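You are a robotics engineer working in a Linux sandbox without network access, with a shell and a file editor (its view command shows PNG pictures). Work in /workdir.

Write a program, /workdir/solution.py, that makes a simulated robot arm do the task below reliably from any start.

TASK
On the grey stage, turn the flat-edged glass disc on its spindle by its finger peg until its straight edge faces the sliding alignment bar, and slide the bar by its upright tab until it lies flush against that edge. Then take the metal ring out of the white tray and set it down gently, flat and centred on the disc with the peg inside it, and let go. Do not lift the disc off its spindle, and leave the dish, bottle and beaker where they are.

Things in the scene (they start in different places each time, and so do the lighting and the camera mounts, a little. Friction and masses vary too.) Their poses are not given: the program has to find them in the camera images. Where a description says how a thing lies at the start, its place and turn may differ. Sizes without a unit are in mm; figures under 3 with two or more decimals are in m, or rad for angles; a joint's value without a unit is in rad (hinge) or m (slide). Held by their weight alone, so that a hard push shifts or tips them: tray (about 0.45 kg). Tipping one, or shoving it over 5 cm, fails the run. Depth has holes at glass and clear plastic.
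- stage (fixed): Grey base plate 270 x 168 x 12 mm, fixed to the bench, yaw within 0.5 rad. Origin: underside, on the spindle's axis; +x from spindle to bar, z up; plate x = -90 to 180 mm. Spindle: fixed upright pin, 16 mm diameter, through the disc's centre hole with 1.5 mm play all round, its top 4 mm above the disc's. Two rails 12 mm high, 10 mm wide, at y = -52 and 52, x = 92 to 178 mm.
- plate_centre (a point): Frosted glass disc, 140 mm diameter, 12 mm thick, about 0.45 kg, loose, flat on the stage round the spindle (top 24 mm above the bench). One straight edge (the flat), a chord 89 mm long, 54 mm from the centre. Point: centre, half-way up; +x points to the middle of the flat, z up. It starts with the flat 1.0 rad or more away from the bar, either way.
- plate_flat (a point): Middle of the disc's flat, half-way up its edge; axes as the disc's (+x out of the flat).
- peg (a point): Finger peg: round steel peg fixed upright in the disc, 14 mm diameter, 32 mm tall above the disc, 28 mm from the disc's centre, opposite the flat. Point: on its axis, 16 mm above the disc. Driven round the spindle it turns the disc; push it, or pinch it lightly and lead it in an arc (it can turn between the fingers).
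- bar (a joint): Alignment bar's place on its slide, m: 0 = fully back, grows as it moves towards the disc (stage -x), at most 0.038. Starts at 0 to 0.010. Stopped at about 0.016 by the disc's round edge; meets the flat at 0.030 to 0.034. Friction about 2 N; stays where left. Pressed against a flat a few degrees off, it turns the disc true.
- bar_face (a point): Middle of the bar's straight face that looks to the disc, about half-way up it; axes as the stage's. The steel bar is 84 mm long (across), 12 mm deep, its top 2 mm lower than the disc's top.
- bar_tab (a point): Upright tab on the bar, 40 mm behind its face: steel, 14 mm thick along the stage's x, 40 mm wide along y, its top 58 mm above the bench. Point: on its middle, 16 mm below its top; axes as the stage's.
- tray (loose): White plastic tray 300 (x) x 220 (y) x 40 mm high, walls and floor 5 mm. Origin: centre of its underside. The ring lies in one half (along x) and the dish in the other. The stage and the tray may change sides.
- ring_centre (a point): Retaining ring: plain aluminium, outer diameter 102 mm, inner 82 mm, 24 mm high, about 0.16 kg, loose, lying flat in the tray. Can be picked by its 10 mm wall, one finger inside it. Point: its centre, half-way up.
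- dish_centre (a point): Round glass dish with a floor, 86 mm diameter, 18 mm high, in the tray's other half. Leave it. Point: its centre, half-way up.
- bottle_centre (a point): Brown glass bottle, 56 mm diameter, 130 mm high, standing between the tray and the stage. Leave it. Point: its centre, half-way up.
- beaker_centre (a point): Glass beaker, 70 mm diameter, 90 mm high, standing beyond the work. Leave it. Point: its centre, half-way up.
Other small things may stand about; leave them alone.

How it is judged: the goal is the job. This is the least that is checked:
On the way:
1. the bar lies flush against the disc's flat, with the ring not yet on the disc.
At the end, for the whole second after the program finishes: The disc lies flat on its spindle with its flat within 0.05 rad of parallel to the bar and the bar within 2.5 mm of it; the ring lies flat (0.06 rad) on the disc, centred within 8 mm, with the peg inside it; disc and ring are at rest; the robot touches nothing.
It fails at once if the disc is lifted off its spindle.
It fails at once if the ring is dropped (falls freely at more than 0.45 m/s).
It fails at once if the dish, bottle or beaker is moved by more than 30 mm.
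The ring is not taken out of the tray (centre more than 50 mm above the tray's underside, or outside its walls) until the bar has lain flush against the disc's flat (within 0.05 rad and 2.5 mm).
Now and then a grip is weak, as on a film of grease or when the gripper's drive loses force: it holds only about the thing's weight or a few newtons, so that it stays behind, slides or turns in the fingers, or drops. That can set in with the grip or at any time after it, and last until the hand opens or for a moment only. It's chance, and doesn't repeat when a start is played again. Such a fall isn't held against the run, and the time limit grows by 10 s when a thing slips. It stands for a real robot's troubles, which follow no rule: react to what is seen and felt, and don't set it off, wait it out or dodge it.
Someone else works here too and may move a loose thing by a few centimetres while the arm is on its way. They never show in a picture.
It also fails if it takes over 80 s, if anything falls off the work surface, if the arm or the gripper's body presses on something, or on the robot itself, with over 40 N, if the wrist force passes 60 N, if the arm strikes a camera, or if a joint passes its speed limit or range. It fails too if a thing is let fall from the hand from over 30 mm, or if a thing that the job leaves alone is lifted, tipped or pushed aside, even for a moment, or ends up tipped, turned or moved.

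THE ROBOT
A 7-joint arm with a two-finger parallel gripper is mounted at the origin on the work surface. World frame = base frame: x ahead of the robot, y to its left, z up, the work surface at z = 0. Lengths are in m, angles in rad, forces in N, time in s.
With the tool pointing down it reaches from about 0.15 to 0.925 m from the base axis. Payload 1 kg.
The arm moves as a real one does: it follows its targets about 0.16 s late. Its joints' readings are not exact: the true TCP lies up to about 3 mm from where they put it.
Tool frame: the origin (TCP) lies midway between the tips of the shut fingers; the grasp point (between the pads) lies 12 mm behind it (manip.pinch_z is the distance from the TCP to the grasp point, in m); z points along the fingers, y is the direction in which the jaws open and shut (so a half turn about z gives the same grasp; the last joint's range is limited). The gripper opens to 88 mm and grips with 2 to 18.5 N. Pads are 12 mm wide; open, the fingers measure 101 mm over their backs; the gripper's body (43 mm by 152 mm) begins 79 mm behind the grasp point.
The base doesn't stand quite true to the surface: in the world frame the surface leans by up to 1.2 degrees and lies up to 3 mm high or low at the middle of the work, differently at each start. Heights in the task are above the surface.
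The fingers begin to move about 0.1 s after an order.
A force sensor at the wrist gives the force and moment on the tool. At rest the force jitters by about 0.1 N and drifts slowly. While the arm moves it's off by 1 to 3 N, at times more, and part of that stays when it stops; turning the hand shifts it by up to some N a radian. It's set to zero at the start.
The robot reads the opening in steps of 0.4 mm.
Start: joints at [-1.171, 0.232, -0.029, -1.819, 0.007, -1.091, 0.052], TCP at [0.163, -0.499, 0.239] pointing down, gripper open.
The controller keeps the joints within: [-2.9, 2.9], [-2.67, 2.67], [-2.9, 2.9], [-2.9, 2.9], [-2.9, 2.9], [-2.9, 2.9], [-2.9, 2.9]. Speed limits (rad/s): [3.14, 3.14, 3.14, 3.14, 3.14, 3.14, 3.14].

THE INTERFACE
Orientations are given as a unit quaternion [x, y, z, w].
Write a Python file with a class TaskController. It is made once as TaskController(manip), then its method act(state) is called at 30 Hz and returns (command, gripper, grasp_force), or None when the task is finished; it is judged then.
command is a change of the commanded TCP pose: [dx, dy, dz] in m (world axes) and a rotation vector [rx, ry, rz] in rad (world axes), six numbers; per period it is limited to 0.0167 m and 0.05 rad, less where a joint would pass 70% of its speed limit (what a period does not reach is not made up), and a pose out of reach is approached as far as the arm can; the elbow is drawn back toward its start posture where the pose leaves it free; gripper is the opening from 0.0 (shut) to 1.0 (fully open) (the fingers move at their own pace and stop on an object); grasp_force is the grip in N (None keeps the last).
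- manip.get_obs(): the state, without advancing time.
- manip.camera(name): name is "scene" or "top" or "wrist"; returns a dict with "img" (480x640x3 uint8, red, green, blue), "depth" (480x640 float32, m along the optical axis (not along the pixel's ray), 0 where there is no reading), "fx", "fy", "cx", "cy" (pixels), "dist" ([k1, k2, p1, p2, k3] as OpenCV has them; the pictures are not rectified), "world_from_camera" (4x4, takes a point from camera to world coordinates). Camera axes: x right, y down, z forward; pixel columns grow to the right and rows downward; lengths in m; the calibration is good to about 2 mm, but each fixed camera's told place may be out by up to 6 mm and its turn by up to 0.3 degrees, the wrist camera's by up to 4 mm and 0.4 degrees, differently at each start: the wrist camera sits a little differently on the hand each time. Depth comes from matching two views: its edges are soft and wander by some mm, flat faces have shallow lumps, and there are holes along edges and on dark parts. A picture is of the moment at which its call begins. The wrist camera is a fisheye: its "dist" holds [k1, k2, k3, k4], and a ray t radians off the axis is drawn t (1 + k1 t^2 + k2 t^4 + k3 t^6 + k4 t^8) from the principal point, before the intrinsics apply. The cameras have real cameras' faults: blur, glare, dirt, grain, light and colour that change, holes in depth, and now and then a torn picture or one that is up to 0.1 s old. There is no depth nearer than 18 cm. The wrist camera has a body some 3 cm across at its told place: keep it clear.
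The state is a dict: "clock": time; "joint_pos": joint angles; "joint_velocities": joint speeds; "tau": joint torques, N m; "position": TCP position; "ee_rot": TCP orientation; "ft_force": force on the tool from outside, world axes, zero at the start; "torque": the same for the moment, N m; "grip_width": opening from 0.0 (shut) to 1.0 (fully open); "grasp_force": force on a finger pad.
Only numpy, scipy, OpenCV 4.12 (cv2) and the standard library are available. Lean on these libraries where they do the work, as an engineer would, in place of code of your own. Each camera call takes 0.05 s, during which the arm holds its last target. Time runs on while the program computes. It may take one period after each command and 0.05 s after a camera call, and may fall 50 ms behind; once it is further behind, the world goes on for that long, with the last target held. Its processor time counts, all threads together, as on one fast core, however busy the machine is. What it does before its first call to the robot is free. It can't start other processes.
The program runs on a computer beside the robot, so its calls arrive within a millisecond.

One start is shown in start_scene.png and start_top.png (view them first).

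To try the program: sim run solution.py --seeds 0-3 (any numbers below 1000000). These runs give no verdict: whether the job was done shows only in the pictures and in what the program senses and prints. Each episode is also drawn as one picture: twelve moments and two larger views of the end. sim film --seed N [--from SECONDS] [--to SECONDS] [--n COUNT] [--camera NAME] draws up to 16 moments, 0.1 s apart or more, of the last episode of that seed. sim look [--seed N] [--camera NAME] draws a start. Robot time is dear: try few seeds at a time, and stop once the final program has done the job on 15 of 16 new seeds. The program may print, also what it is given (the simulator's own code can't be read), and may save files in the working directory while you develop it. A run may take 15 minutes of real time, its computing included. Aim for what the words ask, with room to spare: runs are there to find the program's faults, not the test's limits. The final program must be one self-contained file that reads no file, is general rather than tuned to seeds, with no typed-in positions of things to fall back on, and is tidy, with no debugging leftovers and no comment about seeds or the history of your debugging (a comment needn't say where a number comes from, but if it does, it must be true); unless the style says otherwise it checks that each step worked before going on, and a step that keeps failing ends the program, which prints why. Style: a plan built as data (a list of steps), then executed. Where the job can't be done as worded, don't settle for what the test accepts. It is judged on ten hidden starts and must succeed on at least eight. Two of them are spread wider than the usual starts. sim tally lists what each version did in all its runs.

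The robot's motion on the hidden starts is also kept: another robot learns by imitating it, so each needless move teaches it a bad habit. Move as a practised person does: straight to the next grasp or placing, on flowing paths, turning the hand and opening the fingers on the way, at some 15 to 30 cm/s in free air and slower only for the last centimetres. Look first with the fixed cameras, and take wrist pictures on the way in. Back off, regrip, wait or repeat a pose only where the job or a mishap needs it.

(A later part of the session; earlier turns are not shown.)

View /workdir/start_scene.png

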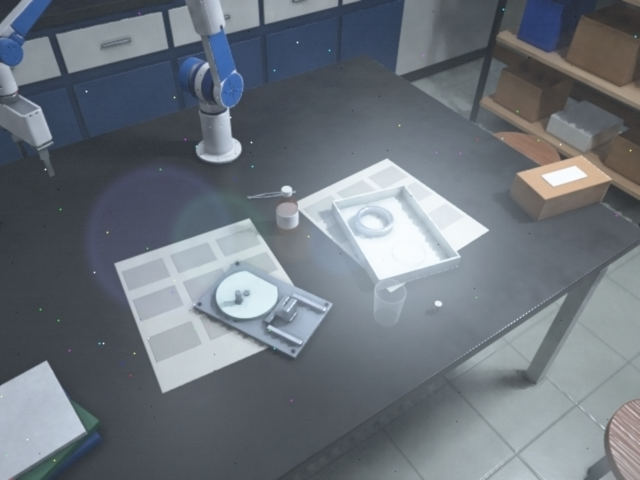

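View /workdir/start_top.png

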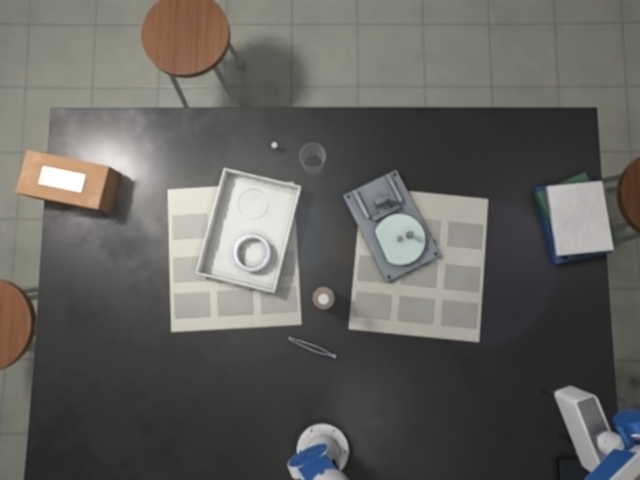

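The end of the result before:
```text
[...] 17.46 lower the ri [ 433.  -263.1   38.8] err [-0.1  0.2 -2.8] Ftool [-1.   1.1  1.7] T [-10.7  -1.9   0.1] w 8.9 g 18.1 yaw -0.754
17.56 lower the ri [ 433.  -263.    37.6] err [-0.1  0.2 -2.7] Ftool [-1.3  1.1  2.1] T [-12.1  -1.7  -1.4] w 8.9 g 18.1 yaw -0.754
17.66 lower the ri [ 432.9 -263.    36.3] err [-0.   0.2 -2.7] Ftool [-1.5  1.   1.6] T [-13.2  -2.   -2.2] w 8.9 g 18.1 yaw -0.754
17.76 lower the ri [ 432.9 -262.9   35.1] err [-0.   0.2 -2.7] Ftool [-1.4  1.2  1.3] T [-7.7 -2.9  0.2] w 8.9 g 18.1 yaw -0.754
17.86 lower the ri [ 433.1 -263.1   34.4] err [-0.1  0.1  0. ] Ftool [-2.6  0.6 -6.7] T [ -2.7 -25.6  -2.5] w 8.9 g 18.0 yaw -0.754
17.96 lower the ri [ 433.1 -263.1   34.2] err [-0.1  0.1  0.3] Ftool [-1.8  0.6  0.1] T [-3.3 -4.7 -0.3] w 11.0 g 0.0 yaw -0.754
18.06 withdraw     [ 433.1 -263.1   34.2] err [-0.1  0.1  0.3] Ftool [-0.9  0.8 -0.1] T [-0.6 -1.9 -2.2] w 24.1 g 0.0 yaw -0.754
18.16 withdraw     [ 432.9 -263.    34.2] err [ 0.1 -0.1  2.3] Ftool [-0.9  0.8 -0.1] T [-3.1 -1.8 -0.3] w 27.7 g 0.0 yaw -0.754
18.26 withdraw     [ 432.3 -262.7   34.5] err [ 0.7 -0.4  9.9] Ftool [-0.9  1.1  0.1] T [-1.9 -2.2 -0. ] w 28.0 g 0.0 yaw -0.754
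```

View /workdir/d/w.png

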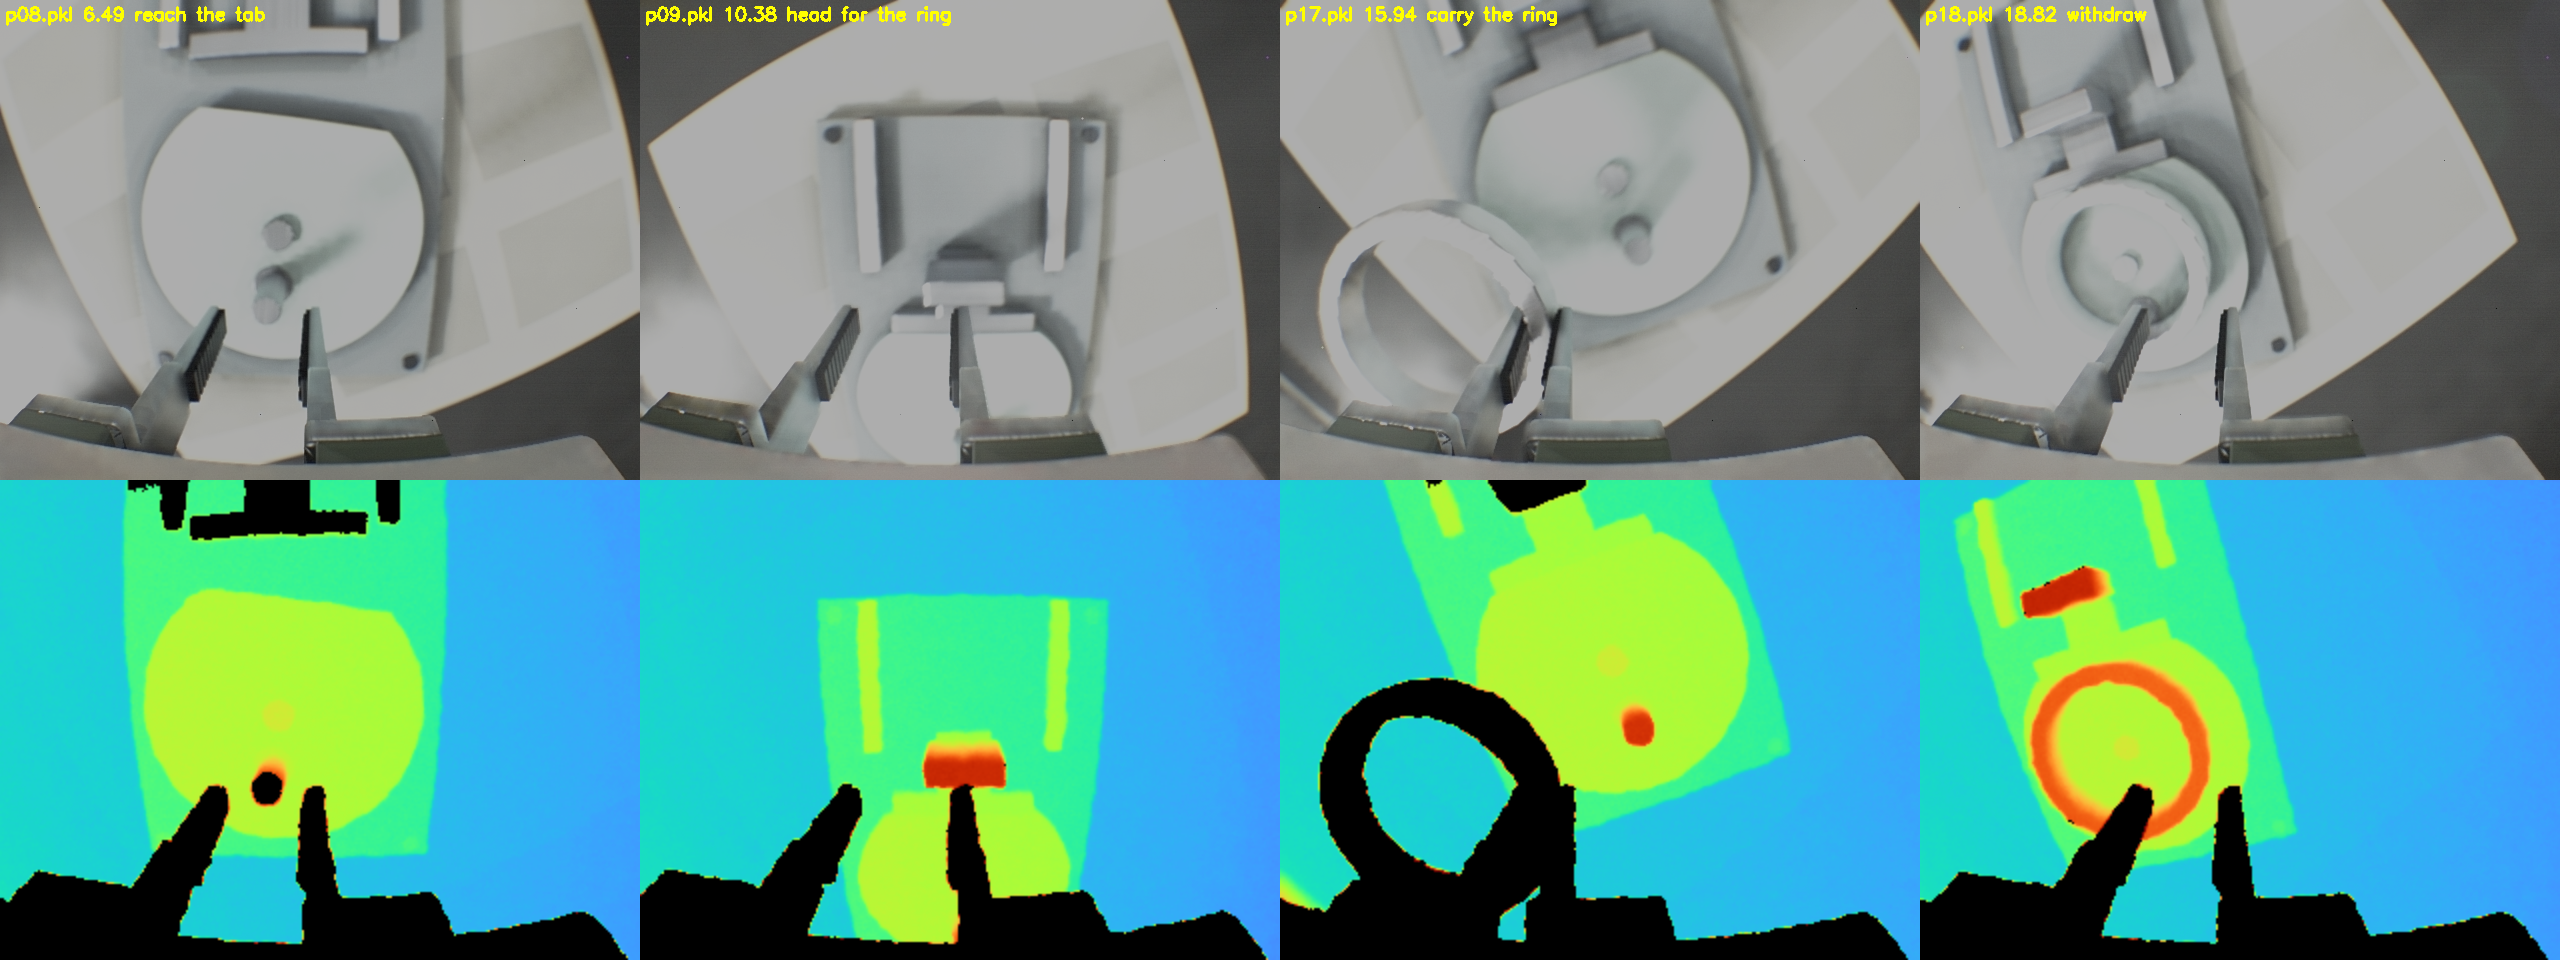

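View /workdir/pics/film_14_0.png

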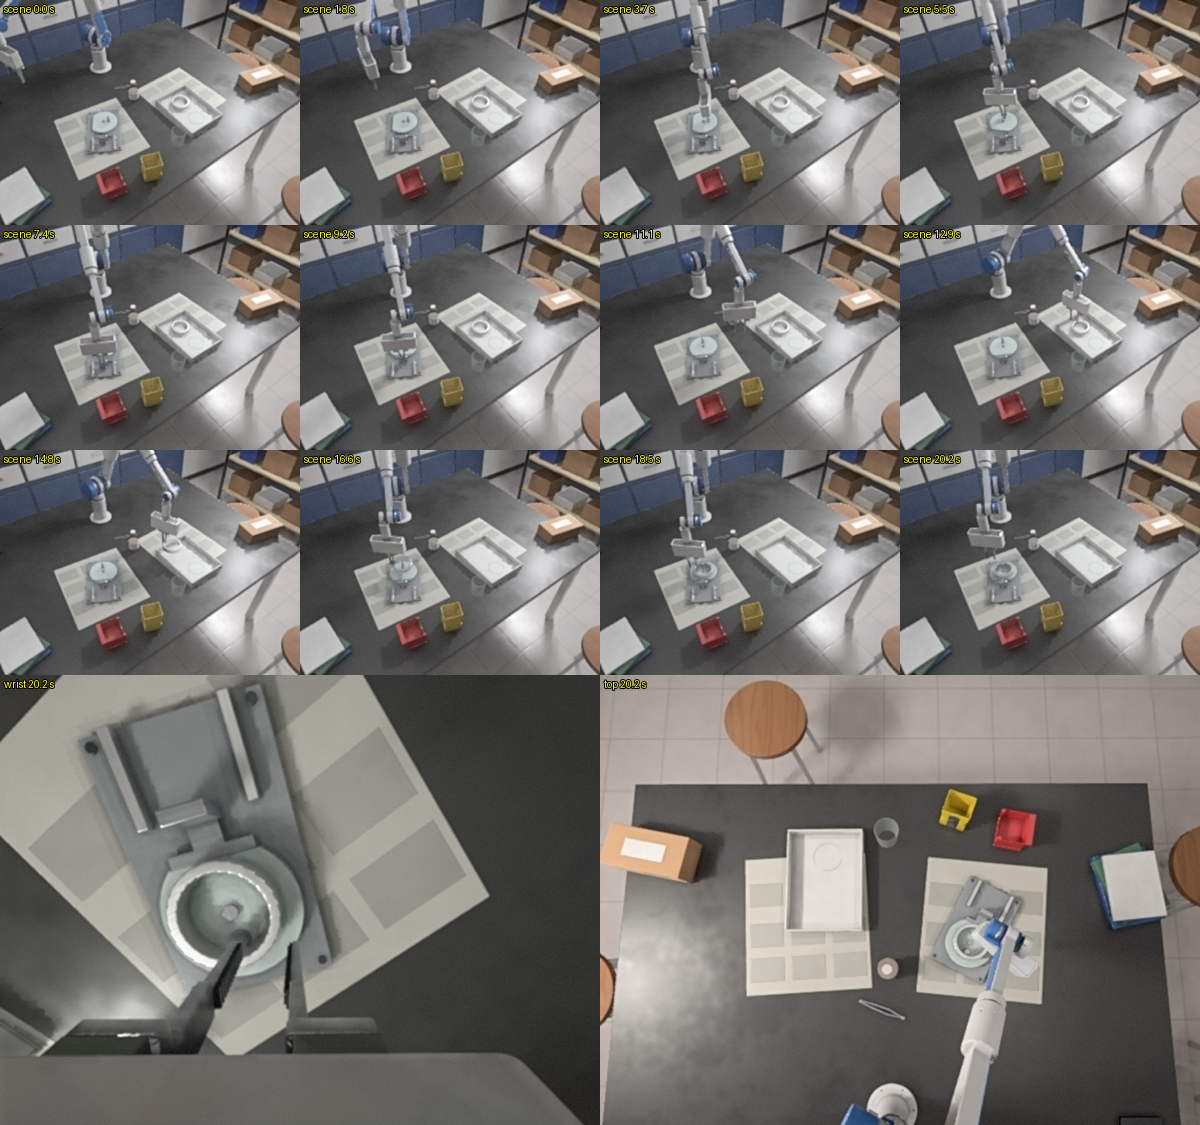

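```bash
cd /workdir; python3 - <<'E'
s=open('/workdir/solution.py').read()
def rep(a,b):
    global s
    assert s.count(a)==1,a
    s=s.replace(a,b)
rep("PEG_FORCE, RING_FORCE = 8.0, 18.5\nFLUSH_FORCE, TOUCH_FORCE, BUMP_FORCE = 9.0, 3.0, 9.0",
    "PEG_FORCE, RING_FORCE = 5.0, 18.5\nFLUSH_FORCE, TOUCH_FORCE, BUMP_FORCE = 8.0, 3.0, 9.0\nTURN_OK, GAP_OK, CENTRE_OK = 0.2, 0.0018, 0.005  # a turn the bar makes true, the bar's gap, the ring's offset")
rep('''    """A step did not work; `back_to` overrides the step at which the plan is taken up again."""

    def __init__(self, why, back_to=None):
        super().__init__(why)
        self.back_to = back_to
''','''    """A step did not work; `remedy` names the step to go to, if not the usual one."""

    def __init__(self, why, remedy=None):
        super().__init__(why)
        self.remedy = remedy
''')
rep("np.tile([trial.play_x, trial.play_y], 12)])","np.tile([trial.play_x, trial.play_y], 12),\n                                   [0.2 * (trial.bar - stage.bar)]])")
a=s.index("    p = view.points[mask & view.near(stage.disc"); b=s.index("    stage = refine(refine(")
s=s[:a]+'''    stage = best_of([stage._replace(turn=stage.turn + a) for a in np.arange(-12, 12) * np.pi / 12], stage.disc, DISC_R)
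    stage = best_of([stage._replace(bar=bar) for bar in np.arange(10) * 0.004], stage.point(BAR_HOME), 0.05)
'''+s[b:]
rep('''    stage = refine(guess._replace(play_x''','''    def best_of(trials, xy, reach):
        """The trial whose heights best match the picture round a place."""
        p = view.points[mask & view.near(xy, reach)]
        p = into(level, p[::len(p) // 1000 + 1].astype(float)) + [*level[:2, 3], 0]
        return min(trials, key=lambda trial: np.sum(abs(trial.height(p[:, :2], 2 * blur) - p[:, 2])))

    stage = refine(guess._replace(play_x''')
rep("hits.sum() > 100 and coverage(rim) > 0.4","hits.sum() > 80 and coverage(rim) > 0.3")
a=s.index("    def execute(self, plan):"); b=s.index("    # ---- senses")
s=s[:a]+'''    def execute(self, plan, remedies):
        steps = {step.name: step for step in plan + remedies}
        following = {step.name: after.name for step, after in zip(plan, plan[1:])}
        name, faults = plan[0].name, Counter()
        while name is not None:
            step = steps[name]
            try:
                yield from step.do(self)
                if step.check:
                    yield from step.check(self)
                name = step.then or following.get(name)
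            except Fault as fault:
                faults[name] += 1
                print(f"{self.now:.1f} s, {name}: {fault}")
                if faults[name] >= TRIES:
                    print(f"Stopped: '{name}' failed {TRIES} times.")
                    return
                name = fault.remedy or step.remedy
                yield
        print(f"Done at {self.now:.1f} s.")

'''+s[b:]
rep("self.execute(PLAN)","self.execute(PLAN, REMEDIES)")
rep("self.stage = self.ring = None\n","self.stage = self.ring = None\n        self.disc_sightings = []  # of the disc's centre, once the bar holds it against the spindle\n")
rep('''    def stop(self):
        """Give up the strokes under way and stay where the hand is."""
''','''    def pause(self):
        """Give up the strokes under way."""
        self.arm.hold(self.arm.target(self.now))

    def stop(self):
        """Give up the strokes under way and stay where the hand is, so that it presses no further."""
''')
rep('raise Fault("the wrist camera does not find the stage", "look")','raise Fault("the wrist camera does not find the stage")')
rep('''        spindle = (stage.disc + stage.point(0.0)) / 2

        def on_circle(s):
            angle = stage.yaw + (1 - s) * stage.turn
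            return hand_pose(spindle - PEG_ARM * unit(angle), begin[2], angle - self.skew)
''','''        spindle = (stage.disc + stage.point(0.0)) / 2
        slack = np.copysign(DISC_PLAY / PEG_ARM, stage.turn)  # the disc takes up its play before it turns

        def on_circle(s):
            angle = stage.yaw + (1 - s) * stage.turn
            return hand_pose(spindle - PEG_ARM * unit(angle - s * slack), begin[2], angle - self.skew)
''')
a=s.index("    def reach_tab(self):"); b=s.index("    # ---- the ring")
s=s[:a]+'''    def at_tab(self):
        return self.behind_tab(BAR_HOME - self.stage.bar, 0.009)

    def reach_tab(self):
        above = self.stage.z + OVER_STAGE
        self.travel(self.at_tab(), above, reach=0.03, apex=above + 0.008)
        while self.tcp[2] < above - 0.008 and self.now < self.crossing.end:
            yield
        self.opening = TAB_OPENING

    def see_disc(self, acceptable):
        """The stage as the wrist camera sees it now; a second picture has to confirm bad news."""
        seen = []
        for _ in range(5):
            stage = fit_stage(self.look("wrist"), self.stage, 0.002)
            yield
            if stage is not None:
                seen.append(stage._replace(turn=wrap(stage.turn)))
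                if acceptable(seen[-1]) or len(seen) == 2:
                    break
            yield
        if not seen or not acceptable(seen[-1]):
            self.pause()
        if not seen:
            raise Fault("the wrist camera does not find the disc")
        return seen[-1]

    def agrees(self, seen):
        """False for a picture that was late or torn, which puts the stage elsewhere."""
        return norm(seen.point(0.0) - self.stage.point(0.0)) < 0.005

    def flat_faces_bar(self):
        seen = yield from self.see_disc(lambda stage: abs(stage.turn) < TURN_OK)
        if abs(seen.turn) >= TURN_OK:
            self.stage = self.stage._replace(turn=seen.turn)
            raise Fault(f"the flat is still {seen.turn:.2f} rad from the bar")
        if self.agrees(seen):
            self.stage = self.stage._replace(x=seen.x, y=seen.y)
            self.move(self.at_tab(), NEAR_SPEED)

    def push_bar(self):
        """Push the tab from behind until the bar has turned the disc true and stands against it."""
        yield from self.until(self.arm.end - 0.1, self.guard(BUMP_FORCE, "the fingers came down on something"))
        rest, inward = self.force, np.r_[-unit(self.stage.yaw), 0.0]
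        self.move(self.behind_tab(DISC_FLAT - DISC_PLAY, 0.002), NEAR_SPEED / 1.5)
        met = yield from self.creep(inward, 0.010, FLUSH_FORCE, rest)
        self.arm.add(line(np.r_[-0.005 * inward, np.zeros(3)], NEAR_SPEED, self.now))
        self.stage = self.stage._replace(bar=BAR_HOME - DISC_FLAT + DISC_PLAY, play_x=-DISC_PLAY, play_y=0.0)
        self.disc_sightings = [self.stage.disc]
        if not met:
            raise Fault("the bar did not come up against the disc")

    def bar_is_flush(self):
        """A flat that is out of true holds the bar off, so the gap is the measure; the peg backs it up."""
        def flush(stage):
            return stage.gap < GAP_OK and abs(stage.turn) < TURN_OK / 2

        while self.tcp[2] < self.stage.z + 0.1 and self.now < self.crossing.end:
            yield
        self.opening = RING_OPENING
        seen = yield from self.see_disc(flush)
        if not flush(seen):
            self.stage = self.stage._replace(turn=seen.turn, bar=seen.bar)
            raise Fault(f"the bar is {seen.gap * 1000:.1f} mm and {seen.turn:.2f} rad from flush",
                        "reach the peg" if abs(seen.turn) >= TURN_OK else None)
        if self.agrees(seen):
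            self.disc_sightings.append(seen.disc)

'''+s[b:]
rep("return Ring(np.r_[self.stage.disc, self.stage.z","return Ring(np.r_[typical(self.disc_sightings), self.stage.z")
rep("        self.opening = RING_OPENING\n        pose = self.over_ring","        pose = self.over_ring")
a=s.index("    def ring_is_gripped(self):")
s=s[:a]+'''    def ring_is_gripped(self):
        if not RING_WALL - 0.003 < self.width < RING_WALL + 0.004:
            why = f"the fingers closed to {self.width * 1000:.1f} mm, not on the ring's wall"
            yield from self.let_go(RING_OPENING)
            raise Fault(why)

    def holding_ring_at(self, rise):
        """The hand's pose that puts the held ring `rise` above its place on the disc."""
        pose = hand_pose((0, 0), 0, self.place_yaw)
        pose[:3] = self.ring_on_disc(rise).top - hand_rotation(pose).apply(self.held)
        return pose

    def ring_in_hand(self):
        return Ring(self.tcp + hand_rotation(self.arm.target(self.now)).apply(self.held), np.zeros(2))

    def watch_ring(self):
        """A ring that has gone lets the fingers shut; one that tips forces them apart."""
        gone, tipped = self.width < RING_WALL / 2, self.width > self.held_width + 0.003
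        if gone or tipped:
            self.pause()
            self.ring = self.ring_in_hand()
            if gone:
                raise Fault("the ring slipped out of the fingers", "find the ring again")
            raise Fault("the ring tips in the fingers")

    def carry_ring(self):
        """Carry the ring low, bending the way round tall things."""
        pose = self.holding_ring_at(RING_CARRY)
        begin, end, reach = self.ring_in_hand().top[:2], self.stage.disc, RING_MID + 0.05
        s = np.linspace(0, 1, 25)[:, None]
        left = np.array([begin[1] - end[1], end[0] - begin[0]]) / max(norm(end - begin), 1e-6)

        def cost(bow):
            path = begin + s * (end - begin) + 4 * s * (1 - s) * bow * left
            return abs(bow) + 2 * skyline(path[3:-3], reach, self.tall).max()

        bow = min(np.linspace(-0.2, 0.2, 9) * norm(end - begin), key=cost)
        self.travel(pose, pose[2], reach, RING_H - RING_GRIP_DEPTH, trail=0.0, bow=bow, load=self.held[1])
        yield from self.until(self.crossing.end - 0.45, self.watch_ring)

    def ring_sits_level(self):
        """See how the ring sits in the fingers, and the disc once more, and aim by both."""
        mount, held = self.mount.copy(), []
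        mount[:3, 3] += self.mount_shift
        for _ in range(6):
            view = self.look("wrist")
            fit = fit_held_ring(view.silhouette(), mount, self.held)
            yield
            seen = fit_stage(view, self.stage, 0.002)
            if seen is not None and self.agrees(seen) and norm(seen.disc - self.stage.disc) < 0.004:
                self.disc_sightings.append(seen.disc)
            if fit is not None:
                held.append(fit)
                self.held = fit
                self.move(self.holding_ring_at(RING_CARRY), NEAR_SPEED)
            yield
            self.watch_ring()
            if len(held) >= 2 and norm(held[-1] - held[-2]) < 0.002:
                return
        if not held:
            self.pause()
            raise Fault("the ring does not sit level in the fingers")

    def lower_ring(self):
        """Lower the ring over the peg, slowly at the end, until the disc bears it; then let go."""
        yield from self.until(self.arm.end - 0.15, self.watch_ring)
        rest = self.force
        self.move(self.holding_ring_at(0.003), NEAR_SPEED)
        while self.now < self.arm.end - 0.25 and self.forces[-1][2] - rest[2] < 2 * TOUCH_FORCE:
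            self.watch_ring()
            yield
        if not (yield from self.creep(DOWN, 0.010, TOUCH_FORCE, rest)):
            self.watch_ring()
        if self.tcp[2] > self.holding_ring_at(0.018)[2]:
            raise Fault("the ring met something on the way down", "carry the ring")
        yield from self.let_go(RING_OPENING - 0.008)
        self.ring = self.ring_on_disc()

    def withdraw(self):
        self.move(hand_pose(self.arm.goal, max(self.arm.goal[2], self.stage.z + 0.115), self.arm.goal[3]), LIFT_SPEED)
        yield from self.until(self.arm.end - 0.1)

    def job_is_done(self):
        fault = Fault("the ring is not seen on the disc")
        for _ in range(4):
            view = self.look("wrist")
            ring = find_ring(view, self.stage.disc, 0.1)
            yield
            seen = None if ring is None else fit_stage(view, self.stage, 0.002, ring)
            if seen is None:
                continue
            off, lean = norm(ring.top[:2] - seen.disc), norm(ring.lean)
            if off > CENTRE_OK or lean > 0.05 or abs(ring.top[2] - seen.z - DISC_TOP - RING_H) > 0.004:
                self.ring = ring
                fault = Fault(f"the ring lies {off * 1000:.1f} mm off centre and leans by {lean:.2f} rad")
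            elif seen.gap > GAP_OK:
                self.stage = self.stage._replace(bar=seen.bar)
                fault = Fault(f"the bar is {seen.gap * 1000:.1f} mm off the flat", "close the bar again")
            else:
                print(f"The ring lies {off * 1000:.1f} mm off centre; the bar's gap is {seen.gap * 1000:.1f} mm.")
                return
        raise fault

    # ---- after a mishap

    def put_ring_down(self):
        """Lower a badly held ring until it rests on whatever is below, and let go."""
        yield from self.until(self.now + LAG)
        rest = self.force
        self.move(self.arm.goal + upward(self.stage.z + RING_H - RING_GRIP_DEPTH - self.arm.goal[2]), NEAR_SPEED / 2)
        while self.now < self.arm.end + LAG and self.width > RING_WALL / 2:
            if self.forces[-1][2] - rest[2] > 2 * TOUCH_FORCE:
                break
            yield
        self.stop()
        self.ring = self.ring_in_hand()
        yield from self.let_go(RING_OPENING)

    def find_ring_again(self):
        """Look for the ring from above where it was lost, then from higher up and with the fixed cameras."""
        self.opening = RING_OPENING
        for height, cameras, reach in ((0.12, ["wrist"] * 6, 0.12), (0.24, ["wrist", "top", "scene"] * 3, 0.35)):
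            goal = self.arm.goal
            self.move(hand_pose(goal, max(goal[2], height), goal[3]), LIFT_SPEED)
            yield from self.until(self.arm.end)
            before = {}
            for camera in cameras:
                view = self.look(camera)
                ring = find_ring(view, self.ring.top, reach)
                yield
                if ring is not None:
                    if camera in before and norm(ring.top - before[camera].top) < 0.004:
                        self.ring = settled([before[camera], ring])
                        self.clutter = self.round_ring(view)
                        return
                    before[camera] = ring
        raise Fault("no camera finds the ring at rest")

    def close_bar_again(self):
        yield from self.reach_tab()
        yield from self.push_bar()
        self.travel(hand_pose(self.stage.disc, self.stage.z + 0.115, self.stage.yaw), self.stage.z + OVER_STAGE)
        yield from self.until(self.arm.end)


class Step(NamedTuple):
    """What to do, how to tell that it worked, where to go if not, and where to go on if not to the next."""
    name: str
    do: Callable
    check: Optional[Callable]
    remedy: str
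    then: Optional[str] = None


Job = TaskController
PLAN = [
    Step("look", Job.survey, None, "look"),
    Step("reach the peg", Job.reach_peg, None, "reach the peg"),
    Step("pinch the peg", Job.pinch_peg, Job.peg_is_held, "reach the peg"),
    Step("turn the disc", Job.turn_disc, None, "reach the peg"),
    Step("reach the tab", Job.reach_tab, Job.flat_faces_bar, "reach the peg"),
    Step("push the bar", Job.push_bar, None, "reach the tab"),
    Step("head for the ring", Job.head_for_ring, Job.bar_is_flush, "reach the tab"),
    Step("reach the ring", Job.reach_ring, None, "find the ring again"),
    Step("grip the ring", Job.grip_ring, Job.ring_is_gripped, "find the ring again"),
    Step("carry the ring", Job.carry_ring, Job.ring_sits_level, "put the ring down"),
    Step("lower the ring", Job.lower_ring, None, "put the ring down"),
    Step("withdraw", Job.withdraw, Job.job_is_done, "find the ring again"),
]
REMEDIES = [
    Step("put the ring down", Job.put_ring_down, None, "find the ring again", then="find the ring again"),
    Step("find the ring again", Job.find_ring_again, None, "find the ring again", then="go back for the ring"),
    Step("go back for the ring", Job.go_back_for_ring, None, "find the ring again", then="reach the ring"),
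    Step("close the bar again", Job.close_bar_again, None, "close the bar again", then="withdraw"),
]
'''
rep('''    def close_bar_again(self):''','''    def go_back_for_ring(self):
        pose = self.over_ring(self.choose_ring_grip())
        self.travel(pose, max(self.stage.z + OVER_STAGE, pose[2]), trail=0.5)
        yield

    def close_bar_again(self):''')
# a step may name its successor by returning it
rep('''                yield from step.do(self)
                if step.check:
                    yield from step.check(self)
                name = step.then or following.get(name)''','''                shortcut = yield from step.do(self)
                if step.check:
                    yield from step.check(self)
                name = shortcut or step.then or following.get(name)''')
rep('''                        self.clutter = self.round_ring(view)
                        return
''','''                        self.clutter = self.round_ring(view)
                        seated = norm(self.ring.top - self.ring_on_disc().top) < 0.003 and not self.ring.lean.any()
                        return "withdraw" if seated else None
''')
rep('''        lean = typical([ring.lean for ring in seen[-3:]])
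        lean = lean * min(1.0, 0.6 / norm(lean)) if norm(lean) > 0.05 else np.zeros(2)
        self.ring, yaw = Ring(typical([ring.top for ring in seen[-3:]]), lean), self.arm.goal[3]
''','''        self.ring, yaw = settled(seen[-3:]), self.arm.goal[3]
''')
rep('''    return np.median(np.array(rows), axis=0)
''','''    return np.median(np.array(rows), axis=0)


def settled(rings):
    """One ring from several sightings; a slight lean counts as none, a steep one as what the hand can match."""
    lean = typical([ring.lean for ring in rings])
    lean = lean * min(1.0, 0.6 / norm(lean)) if norm(lean) > 0.05 else np.zeros(2)
    return Ring(typical([ring.top for ring in rings]), lean)
''')
rep("apex=0.0, load=(0, 0, 0)):","apex=0.0, load=0.0):")
rep("load[1] * unit","load * unit")
rep("PEG_GRIP_Z, TAB_PUSH_Z,","RING_CARRY = 0.046  # the carried ring's underside above the disc\nPEG_GRIP_Z, TAB_PUSH_Z,")
rep("TRIES = 4\n","TRIES = 4\nDOWN = np.array([0.0, 0.0, -1.0])\n")
open('/workdir/solution.py','w').write(s)
E
sed -i 's/^PLAN\[:\]=.*/PLAN[:]=[_tag(s) for s in PLAN]; REMEDIES[:]=[_tag(s) for s in REMEDIES]/' devtail.py
python3 t4.py | grep top; cat solution.py devtail.py > dev.py; sim run dev.py --seeds 2-5
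```

```text
seed 2: ran (22.02 s, 0.23 s of it while the program computed)
  peaks (forces smoothed over 0.04 s; joint_speed as a share of its limit): {'wrist_N': 13.02, 'joint_speed': 0.41}
  printed:
    0.00 > look w=87.9 tcp=[ 163.  -498.5  237.8]
        fit_stage 0.0 [462.1, -216.9, -402.0, 2873.6, 7.9, 1.0, 0.5, 0.3]
        mount_error 0.0 [1.5, -1.1, -1.1]
    0.38 > reach the peg w=87.9 tcp=[ 164.6 -495.   244.5]
        fit_stage 2.98 [458.7, -218.4, -420.4, 2850.2, 7.2, 0.1, 0.0, -1.8]
        mount_error 3.06 [1.8, -0.9, -2.2]
        fit_stage 3.12 [458.8, -217.6, -421.6, 2855.4, 6.3, 0.2, -0.1, -0.9]
        mount_error 3.21 [1.8, -0.9, -2.1]
        fit_stage 3.27 [458.7, -217.5, -421.3, 2844.5, 6.7, -0.1, 0.2, -1.0]
        fit_stage 3.42 [458.5, -217.2, -422.8, 2855.3, 6.9, 0.0, 0.0, -1.1]
        fit_stage 3.58 [458.1, -217.0, -421.8, 2859.0, 6.4, 0.0, -0.3, -1.1]
    4.69 > pinch the peg w=40.1 tcp=[ 479.4 -235.6   39.2]
    5.09 > turn the disc w=13.8 tcp=[ 479.3 -235.8   38.6]
    8.09 > reach the tab w=24.8 tcp=[ 434.8 -205.    38.4]
        fit_stage 8.62 [457.0, -217.7, -423.1, 11.5, 7.8, 0.4, 0.3, -0.9]
    8.71 > push the bar w=30.1 tcp=[ 440.9 -208.    73.8]
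    11.28 > head for the ring w=12.1 tcp=[ 552.5 -261.2   39.9]
        fit_stage 12.18 [456.3, -215.5, -424.5, -34.3, 33.2, -0.9, 0.1, -1.2]
    12.26 > reach the ring w=12.1 tcp=[ 571.4 -214.5  109.5]
        find_ring 13.19 [681.2, 195.6, 26.4, -2.8, 0.7]
        find_ring 13.31 [681.1, 195.8, 26.5, 0.1, 2.4]
        find_ring 13.43 [680.5, 195.5, 26.5, 0.3, 1.7]
        find_ring 13.54 [680.0, 195.6, 26.5, -1.2, -0.1]
        find_ring 13.66 [679.8, 195.7, 26.5, -0.0, 2.1]
        find_ring 13.78 [679.6, 196.0, 26.6, 0.4, 3.6]
        find_ring 13.89 [679.7, 196.0, 26.6, 1.4, 3.3]
    15.04 > grip the ring w=36.2 tcp=[636.7 179.1  11.6]
    15.44 > carry the ring w=9.2 tcp=[637.  178.8   9.8]
        fit_held_ring 17.71 [-3.9, -46.8, -14.2]
        fit_stage 17.79 [456.2, -216.8, -426.1, 1.0, 34.7, -2.3, 0.3, -1.0]
        fit_held_ring 17.82 [-3.7, -46.3, -15.0]
        fit_stage 17.91 [456.2, -217.4, -422.6, -4.2, 34.5, -2.0, 0.6, -0.9]
    17.94 > lower the ring w=9.2 tcp=[ 451.9 -201.9   80.3]
    19.84 > withdraw w=20.6 tcp=[ 428.8 -254.9   29.4]
        find_ring 20.64 [456.1, -217.6, 46.4, -2.5, 1.4]
        fit_stage 20.73 [456.6, -218.0, -420.9, -60.0, 34.1, -1.7, 0.8, -0.8]
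    The ring lies 1.2 mm off centre; the bar's gap is -0.4 mm.
    Done at 20.7 s.
    /workdir/d/r_457_-218
seed 3: ran (22.65 s, 0.22 s of it while the program computed)
  peaks (forces smoothed over 0.04 s; joint_speed as a share of its limit): {'wrist_N': 11.74, 'joint_speed': 0.36}
  printed:
    0.00 > look w=87.9 tcp=[ 163.2 -499.   238.5]
        fit_stage 0.0 [529.2, 156.3, 83.5, 2862.9, 5.5, -0.4, -0.3, -0.1]
        mount_error 0.0 [-1.3, -0.3, 0.7]
    0.37 > reach the peg w=87.9 tcp=[ 167.8 -498.6  245.9]
        fit_stage 3.53 [529.3, 156.3, 73.5, 2822.1, 5.6, 0.9, 0.3, -0.7]
        mount_error 3.62 [-1.2, -0.4, 0.5]
        fit_stage 3.68 [529.4, 156.9, 73.2, 2843.1, 6.2, 0.0, 0.1, -0.4]
        mount_error 3.77 [-1.2, -0.4, 0.6]
        fit_stage 3.83 [529.3, 156.8, 74.5, 2856.6, 6.1, -0.1, -0.1, -0.6]
        fit_stage 3.98 [529.4, 157.3, 72.3, 2850.4, 6.1, 0.0, -0.0, -0.6]
        fit_stage 4.13 [529.4, 157.8, 73.2, 2839.2, 6.0, -0.3, 0.1, -0.6]
    5.25 > pinch the peg w=40.1 tcp=[555.4 151.   38.8]
    5.65 > turn the disc w=13.8 tcp=[556.1 151.1  38.5]
    8.65 > reach the tab w=24.8 tcp=[502.4 157.3  38.3]
        fit_stage 9.22 [529.1, 157.2, 68.9, 17.6, 4.0, 0.1, 1.4, -0.7]
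    9.30 > push the bar w=30.1 tcp=[513.1 157.9  76.2]
    11.77 > head for the ring w=12.1 tcp=[633.7 164.8  39.6]
        fit_stage 12.67 [527.7, 159.1, 69.7, 48.6, 32.9, -1.5, 0.8, -0.4]
    12.75 > reach the ring w=12.1 tcp=[623.7 118.4 109.1]
        find_ring 14.05 [460.7, -291.9, 25.6, 7.5, -4.7]
        find_ring 14.17 [460.8, -291.9, 25.8, 7.7, -4.1]
        find_ring 14.28 [461.0, -292.2, 26.0, 7.4, -4.1]
        find_ring 14.4 [461.0, -292.4, 26.0, 7.2, -4.4]
        find_ring 14.52 [461.4, -292.7, 26.2, 7.6, -4.0]
        find_ring 14.63 [461.5, -292.8, 26.3, 7.1, -3.6]
        find_ring 14.75 [461.5, -292.8, 26.4, 6.2, -3.2]
    15.90 > grip the ring w=36.2 tcp=[ 464.6 -338.6   10.5]
    16.30 > carry the ring w=8.9 tcp=[ 464.8 -338.9    9.4]
        fit_held_ring 18.43 [0.6, -46.5, -15.4]
        fit_stage 18.52 [529.9, 157.6, 69.5, -8.3, 33.7, -1.9, 0.9, 0.3]
        fit_held_ring 18.55 [0.5, -46.4, -15.4]
        fit_stage 18.63 [529.8, 157.8, 69.9, 92.1, 33.9, -1.5, 0.8, 0.1]
    18.67 > lower the ring w=8.9 tcp=[531.3  47.3  80.6]
    20.47 > withdraw w=20.6 tcp=[530.9 112.2  29.8]
        find_ring 21.27 [528.4, 158.1, 47.3, 9.5, -2.6]
        fit_stage 21.35 [528.8, 158.1, 72.6, -6513.2, 34.2, -1.7, 0.7, -0.2]
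    The ring lies 1.5 mm off centre; the bar's gap is -0.4 mm.
    Done at 21.4 s.
    /workdir/d/r_529_157
seed 4: ran (22.02 s, 0.21 s of it while the program computed)
  peaks (forces smoothed over 0.04 s; joint_speed as a share of its limit): {'wrist_N': 11.99, 'joint_speed': 0.43}
  printed:
    0.00 > look w=87.9 tcp=[ 163.1 -499.   238.1]
        fit_stage 0.0 [514.4, -277.9, -427.4, 2977.6, 5.9, -0.2, -0.1, 0.0]
        mount_error 0.0 [-1.6, -0.4, -5.0]
    0.36 > reach the peg w=87.9 tcp=[ 159.8 -499.9  232.8]
        fit_stage 2.92 [520.6, -279.6, -425.1, 2847.7, 7.8, 0.5, 0.4, 9.0]
        mount_error 3.01 [-1.5, -0.4, -4.9]
        fit_stage 3.08 [521.2, -279.3, -427.0, 2849.4, 8.4, 0.0, 0.1, 8.8]
        mount_error 3.16 [-1.5, -0.4, -4.7]
        fit_stage 3.23 [521.3, -279.5, -424.2, 2854.4, 8.5, -0.3, 0.1, 8.7]
        fit_stage 3.38 [521.5, -279.2, -426.4, 2838.5, 8.6, -0.1, -0.1, 8.6]
        fit_stage 3.52 [521.3, -279.0, -427.0, 2841.0, 8.4, 0.1, -0.3, 8.5]
    4.64 > pinch the peg w=40.1 tcp=[ 541.5 -297.6   48.4]
    5.04 > turn the disc w=13.8 tcp=[ 541.6 -297.7   47.9]
    8.04 > reach the tab w=24.8 tcp=[ 497.4 -266.7   47.9]
        fit_stage 8.61 [521.9, -278.9, -431.7, 18.9, 9.6, -0.0, 0.7, 8.4]
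    8.69 > push the bar w=30.1 tcp=[ 507.3 -271.3   85.8]
    11.16 > head for the ring w=12.1 tcp=[ 616.9 -322.1   49.2]
        fit_stage 12.09 [520.2, -277.8, -425.1, 34687.9, 32.5, -0.5, 1.1, 8.4]
        fit_stage 12.21 [520.7, -276.7, -433.5, 58.1, 32.8, -0.7, 0.3, 8.2]
    12.29 > reach the ring w=16.0 tcp=[ 625.6 -238.6  115.8]
        find_ring 12.96 [660.4, 117.4, 38.2, 4.2, -5.1]
        find_ring 13.07 [660.2, 117.6, 38.1, 4.3, -4.6]
        find_ring 13.19 [660.1, 117.8, 38.1, 5.6, -4.7]
        find_ring 13.31 [659.8, 117.9, 37.9, 5.0, -6.0]
        find_ring 13.43 [659.6, 117.9, 37.7, 4.1, -6.1]
        find_ring 13.54 [659.6, 117.9, 37.7, 6.0, -4.6]
        find_ring 13.66 [659.7, 118.0, 37.6, 6.0, -3.4]
    15.18 > grip the ring w=36.2 tcp=[613.6 113.3  22.2]
    15.57 > carry the ring w=9.9 tcp=[613.7 113.1  20.3]
        fit_held_ring 17.68 [-1.9, -46.9, -15.3]
        fit_stage 17.76 [521.4, -277.5, -430.7, 5.2, 34.7, -1.6, 0.3, 8.1]
        fit_held_ring 17.79 [-1.9, -47.1, -14.7]
        fit_stage 17.88 [521.4, -278.2, -434.4, 14.1, 34.3, -1.5, 0.9, 8.3]
    17.91 > lower the ring w=9.9 tcp=[ 506.7 -258.8   90.8]
    19.84 > withdraw w=21.3 tcp=[ 492.1 -314.5   38.6]
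        find_ring 20.64 [520.6, -277.7, 56.1, 2.4, -6.9]
        fit_stage 20.73 [520.4, -279.4, -422.7, 16.5, 33.8, -0.6, 1.4, 8.9]
    The ring lies 0.3 mm off centre; the bar's gap is -1.2 mm.
    Done at 20.7 s.
    /workdir/d/r_522_-279
seed 5: ran (22.78 s, 0.22 s of it while the program computed)
  peaks (forces smoothed over 0.04 s; joint_speed as a share of its limit): {'wrist_N': 11.34, 'joint_speed': 0.37}
  printed:
    0.00 > look w=87.9 tcp=[ 163.  -498.5  237.8]
        fit_stage 0.0 [452.3, 277.6, -220.6, 2860.7, 9.3, 1.3, 0.5, 0.3]
        mount_error 0.0 [-3.8, -1.3, -2.7]
    0.37 > reach the peg w=87.9 tcp=[ 162.6 -494.2  248.2]
        fit_stage 3.33 [454.9, 277.1, -223.2, 2843.5, 10.2, -0.1, 0.4, 4.8]
        mount_error 3.42 [-3.7, -1.3, -2.8]
        fit_stage 3.48 [454.8, 277.8, -228.1, 2860.7, 11.0, -0.1, -0.1, 4.9]
        mount_error 3.57 [-3.7, -1.2, -3.0]
        fit_stage 3.63 [454.3, 277.9, -228.5, 2856.3, 10.7, -0.2, 0.2, 5.0]
        fit_stage 3.78 [453.8, 278.0, -228.2, 2869.5, 10.4, -0.1, -0.0, 4.8]
        fit_stage 3.93 [453.7, 278.3, -228.6, 2867.8, 10.5, -0.4, 0.0, 4.7]
    5.05 > pinch the peg w=40.1 tcp=[477.3 263.7  45. ]
    5.45 > turn the disc w=13.8 tcp=[477.8 263.8  44.6]
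    8.45 > reach the tab w=24.8 tcp=[427.2 284.9  43.8]
        fit_stage 8.98 [453.9, 277.5, -238.1, 108.6, 24.2, -0.5, 0.7, 4.2]
    9.07 > push the bar w=30.1 tcp=[434.4 284.   79.7]
    11.53 > head for the ring w=12.1 tcp=[555.4 252.6  45.7]
        fit_stage 12.43 [453.1, 279.2, -231.4, -25.7, 33.0, -0.5, -0.1, 4.5]
    12.52 > reach the ring w=12.1 tcp=[558.8 200.8 111.8]
        find_ring 13.78 [544.1, -220.7, 33.0, 2.4, -6.1]
        find_ring 13.9 [544.6, -221.1, 33.2, 2.1, -4.5]
        find_ring 14.02 [544.7, -221.6, 33.2, -1.6, -5.5]
        find_ring 14.13 [545.1, -221.3, 33.3, 0.6, -5.1]
        find_ring 14.25 [545.4, -221.8, 33.3, -1.0, -6.2]
        find_ring 14.37 [545.6, -221.6, 33.4, 0.2, -5.2]
        find_ring 14.48 [545.6, -221.8, 33.3, -1.3, -4.7]
    15.63 > grip the ring w=36.2 tcp=[ 535.1 -267.    18.2]
    16.03 > carry the ring w=9.2 tcp=[ 535.4 -267.2   17. ]
        fit_held_ring 18.37 [1.3, -46.8, -13.1]
        fit_stage 18.45 None
        fit_held_ring 18.48 [1.5, -46.4, -13.8]
        fit_stage 18.57 None
    18.60 > lower the ring w=9.2 tcp=[474.2 180.3 116.5]
    20.60 > withdraw w=20.6 tcp=[440.7 232.8  35.3]
        find_ring 21.4 [452.9, 277.4, 51.9, 2.1, -2.6]
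        fit_stage 21.48 [454.2, 276.9, -228.2, 52.7, 35.1, -2.1, 0.6, 4.7]
    The ring lies 0.8 mm off centre; the bar's gap is -1.0 mm.
    Done at 21.5 s.
    /workdir/d/r_454_277
seed 2 drawn, picture: /workdir/pics/film_18_2.png
seed 3 drawn, picture: /workdir/pics/film_18_3.png
seed 4 drawn, picture: /workdir/pics/film_18_4.png
seed 5 drawn, picture: /workdir/pics/film_18_5.png
4 run
numpy/_core/fromnumeric.py:3860: RuntimeWarning: Mean of empty slice.
  return _methods._mean(a, axis=axis, dtype=dtype,
numpy/_core/_methods.py:144: RuntimeWarning: invalid value encountered in scalar divide
  ret = ret.dtype.type(ret / rcount)
Traceback (most recent call last):
  File "/workdir/t4.py", line 13, in <module>
    try: list(c.survey()); print(k,cam,np.round(np.array(c.stage)*1000,1),c.ring.top,len(c.tall),c.tall[:,2].max().round(3),(c.mount_shift*1000).round(1),round(time.process_time()-t,2),round(c.choose_ring_grip(),2),c.side)
                                                                                                                                                                                               ~~~~~~~~~~~~~~~~~~^^
  File "/workdir/solution.py", line 992, in choose_ring_grip
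    place = np.array([cost(seat, yaw, side, near_seat) for yaw in yaws])
                      ~~~~^^^^^^^^^^^^^^^^^^^^^^^^^^^^
  File "/workdir/solution.py", line 983, in cost
    pose = ring.grip(yaw, side)
  File "/workdir/solution.py", line 221, in grip
    return np.r_[outof(self.frame, np.array(point)), yaw, self.lean]
                       ^^^^^^^^^^
  File "/workdir/solution.py", line 216, in frame
    return frame_of(leaning(self.lean), self.top)
  File "/workdir/solution.py", line 74, in frame_of
    frame[:3, :3], frame[:3, 3] = rotation.as_matrix(), origin
                   ~~~~~^^^^^^^
ValueError: could not broadcast input array from shape (2,) into shape (3,)
```

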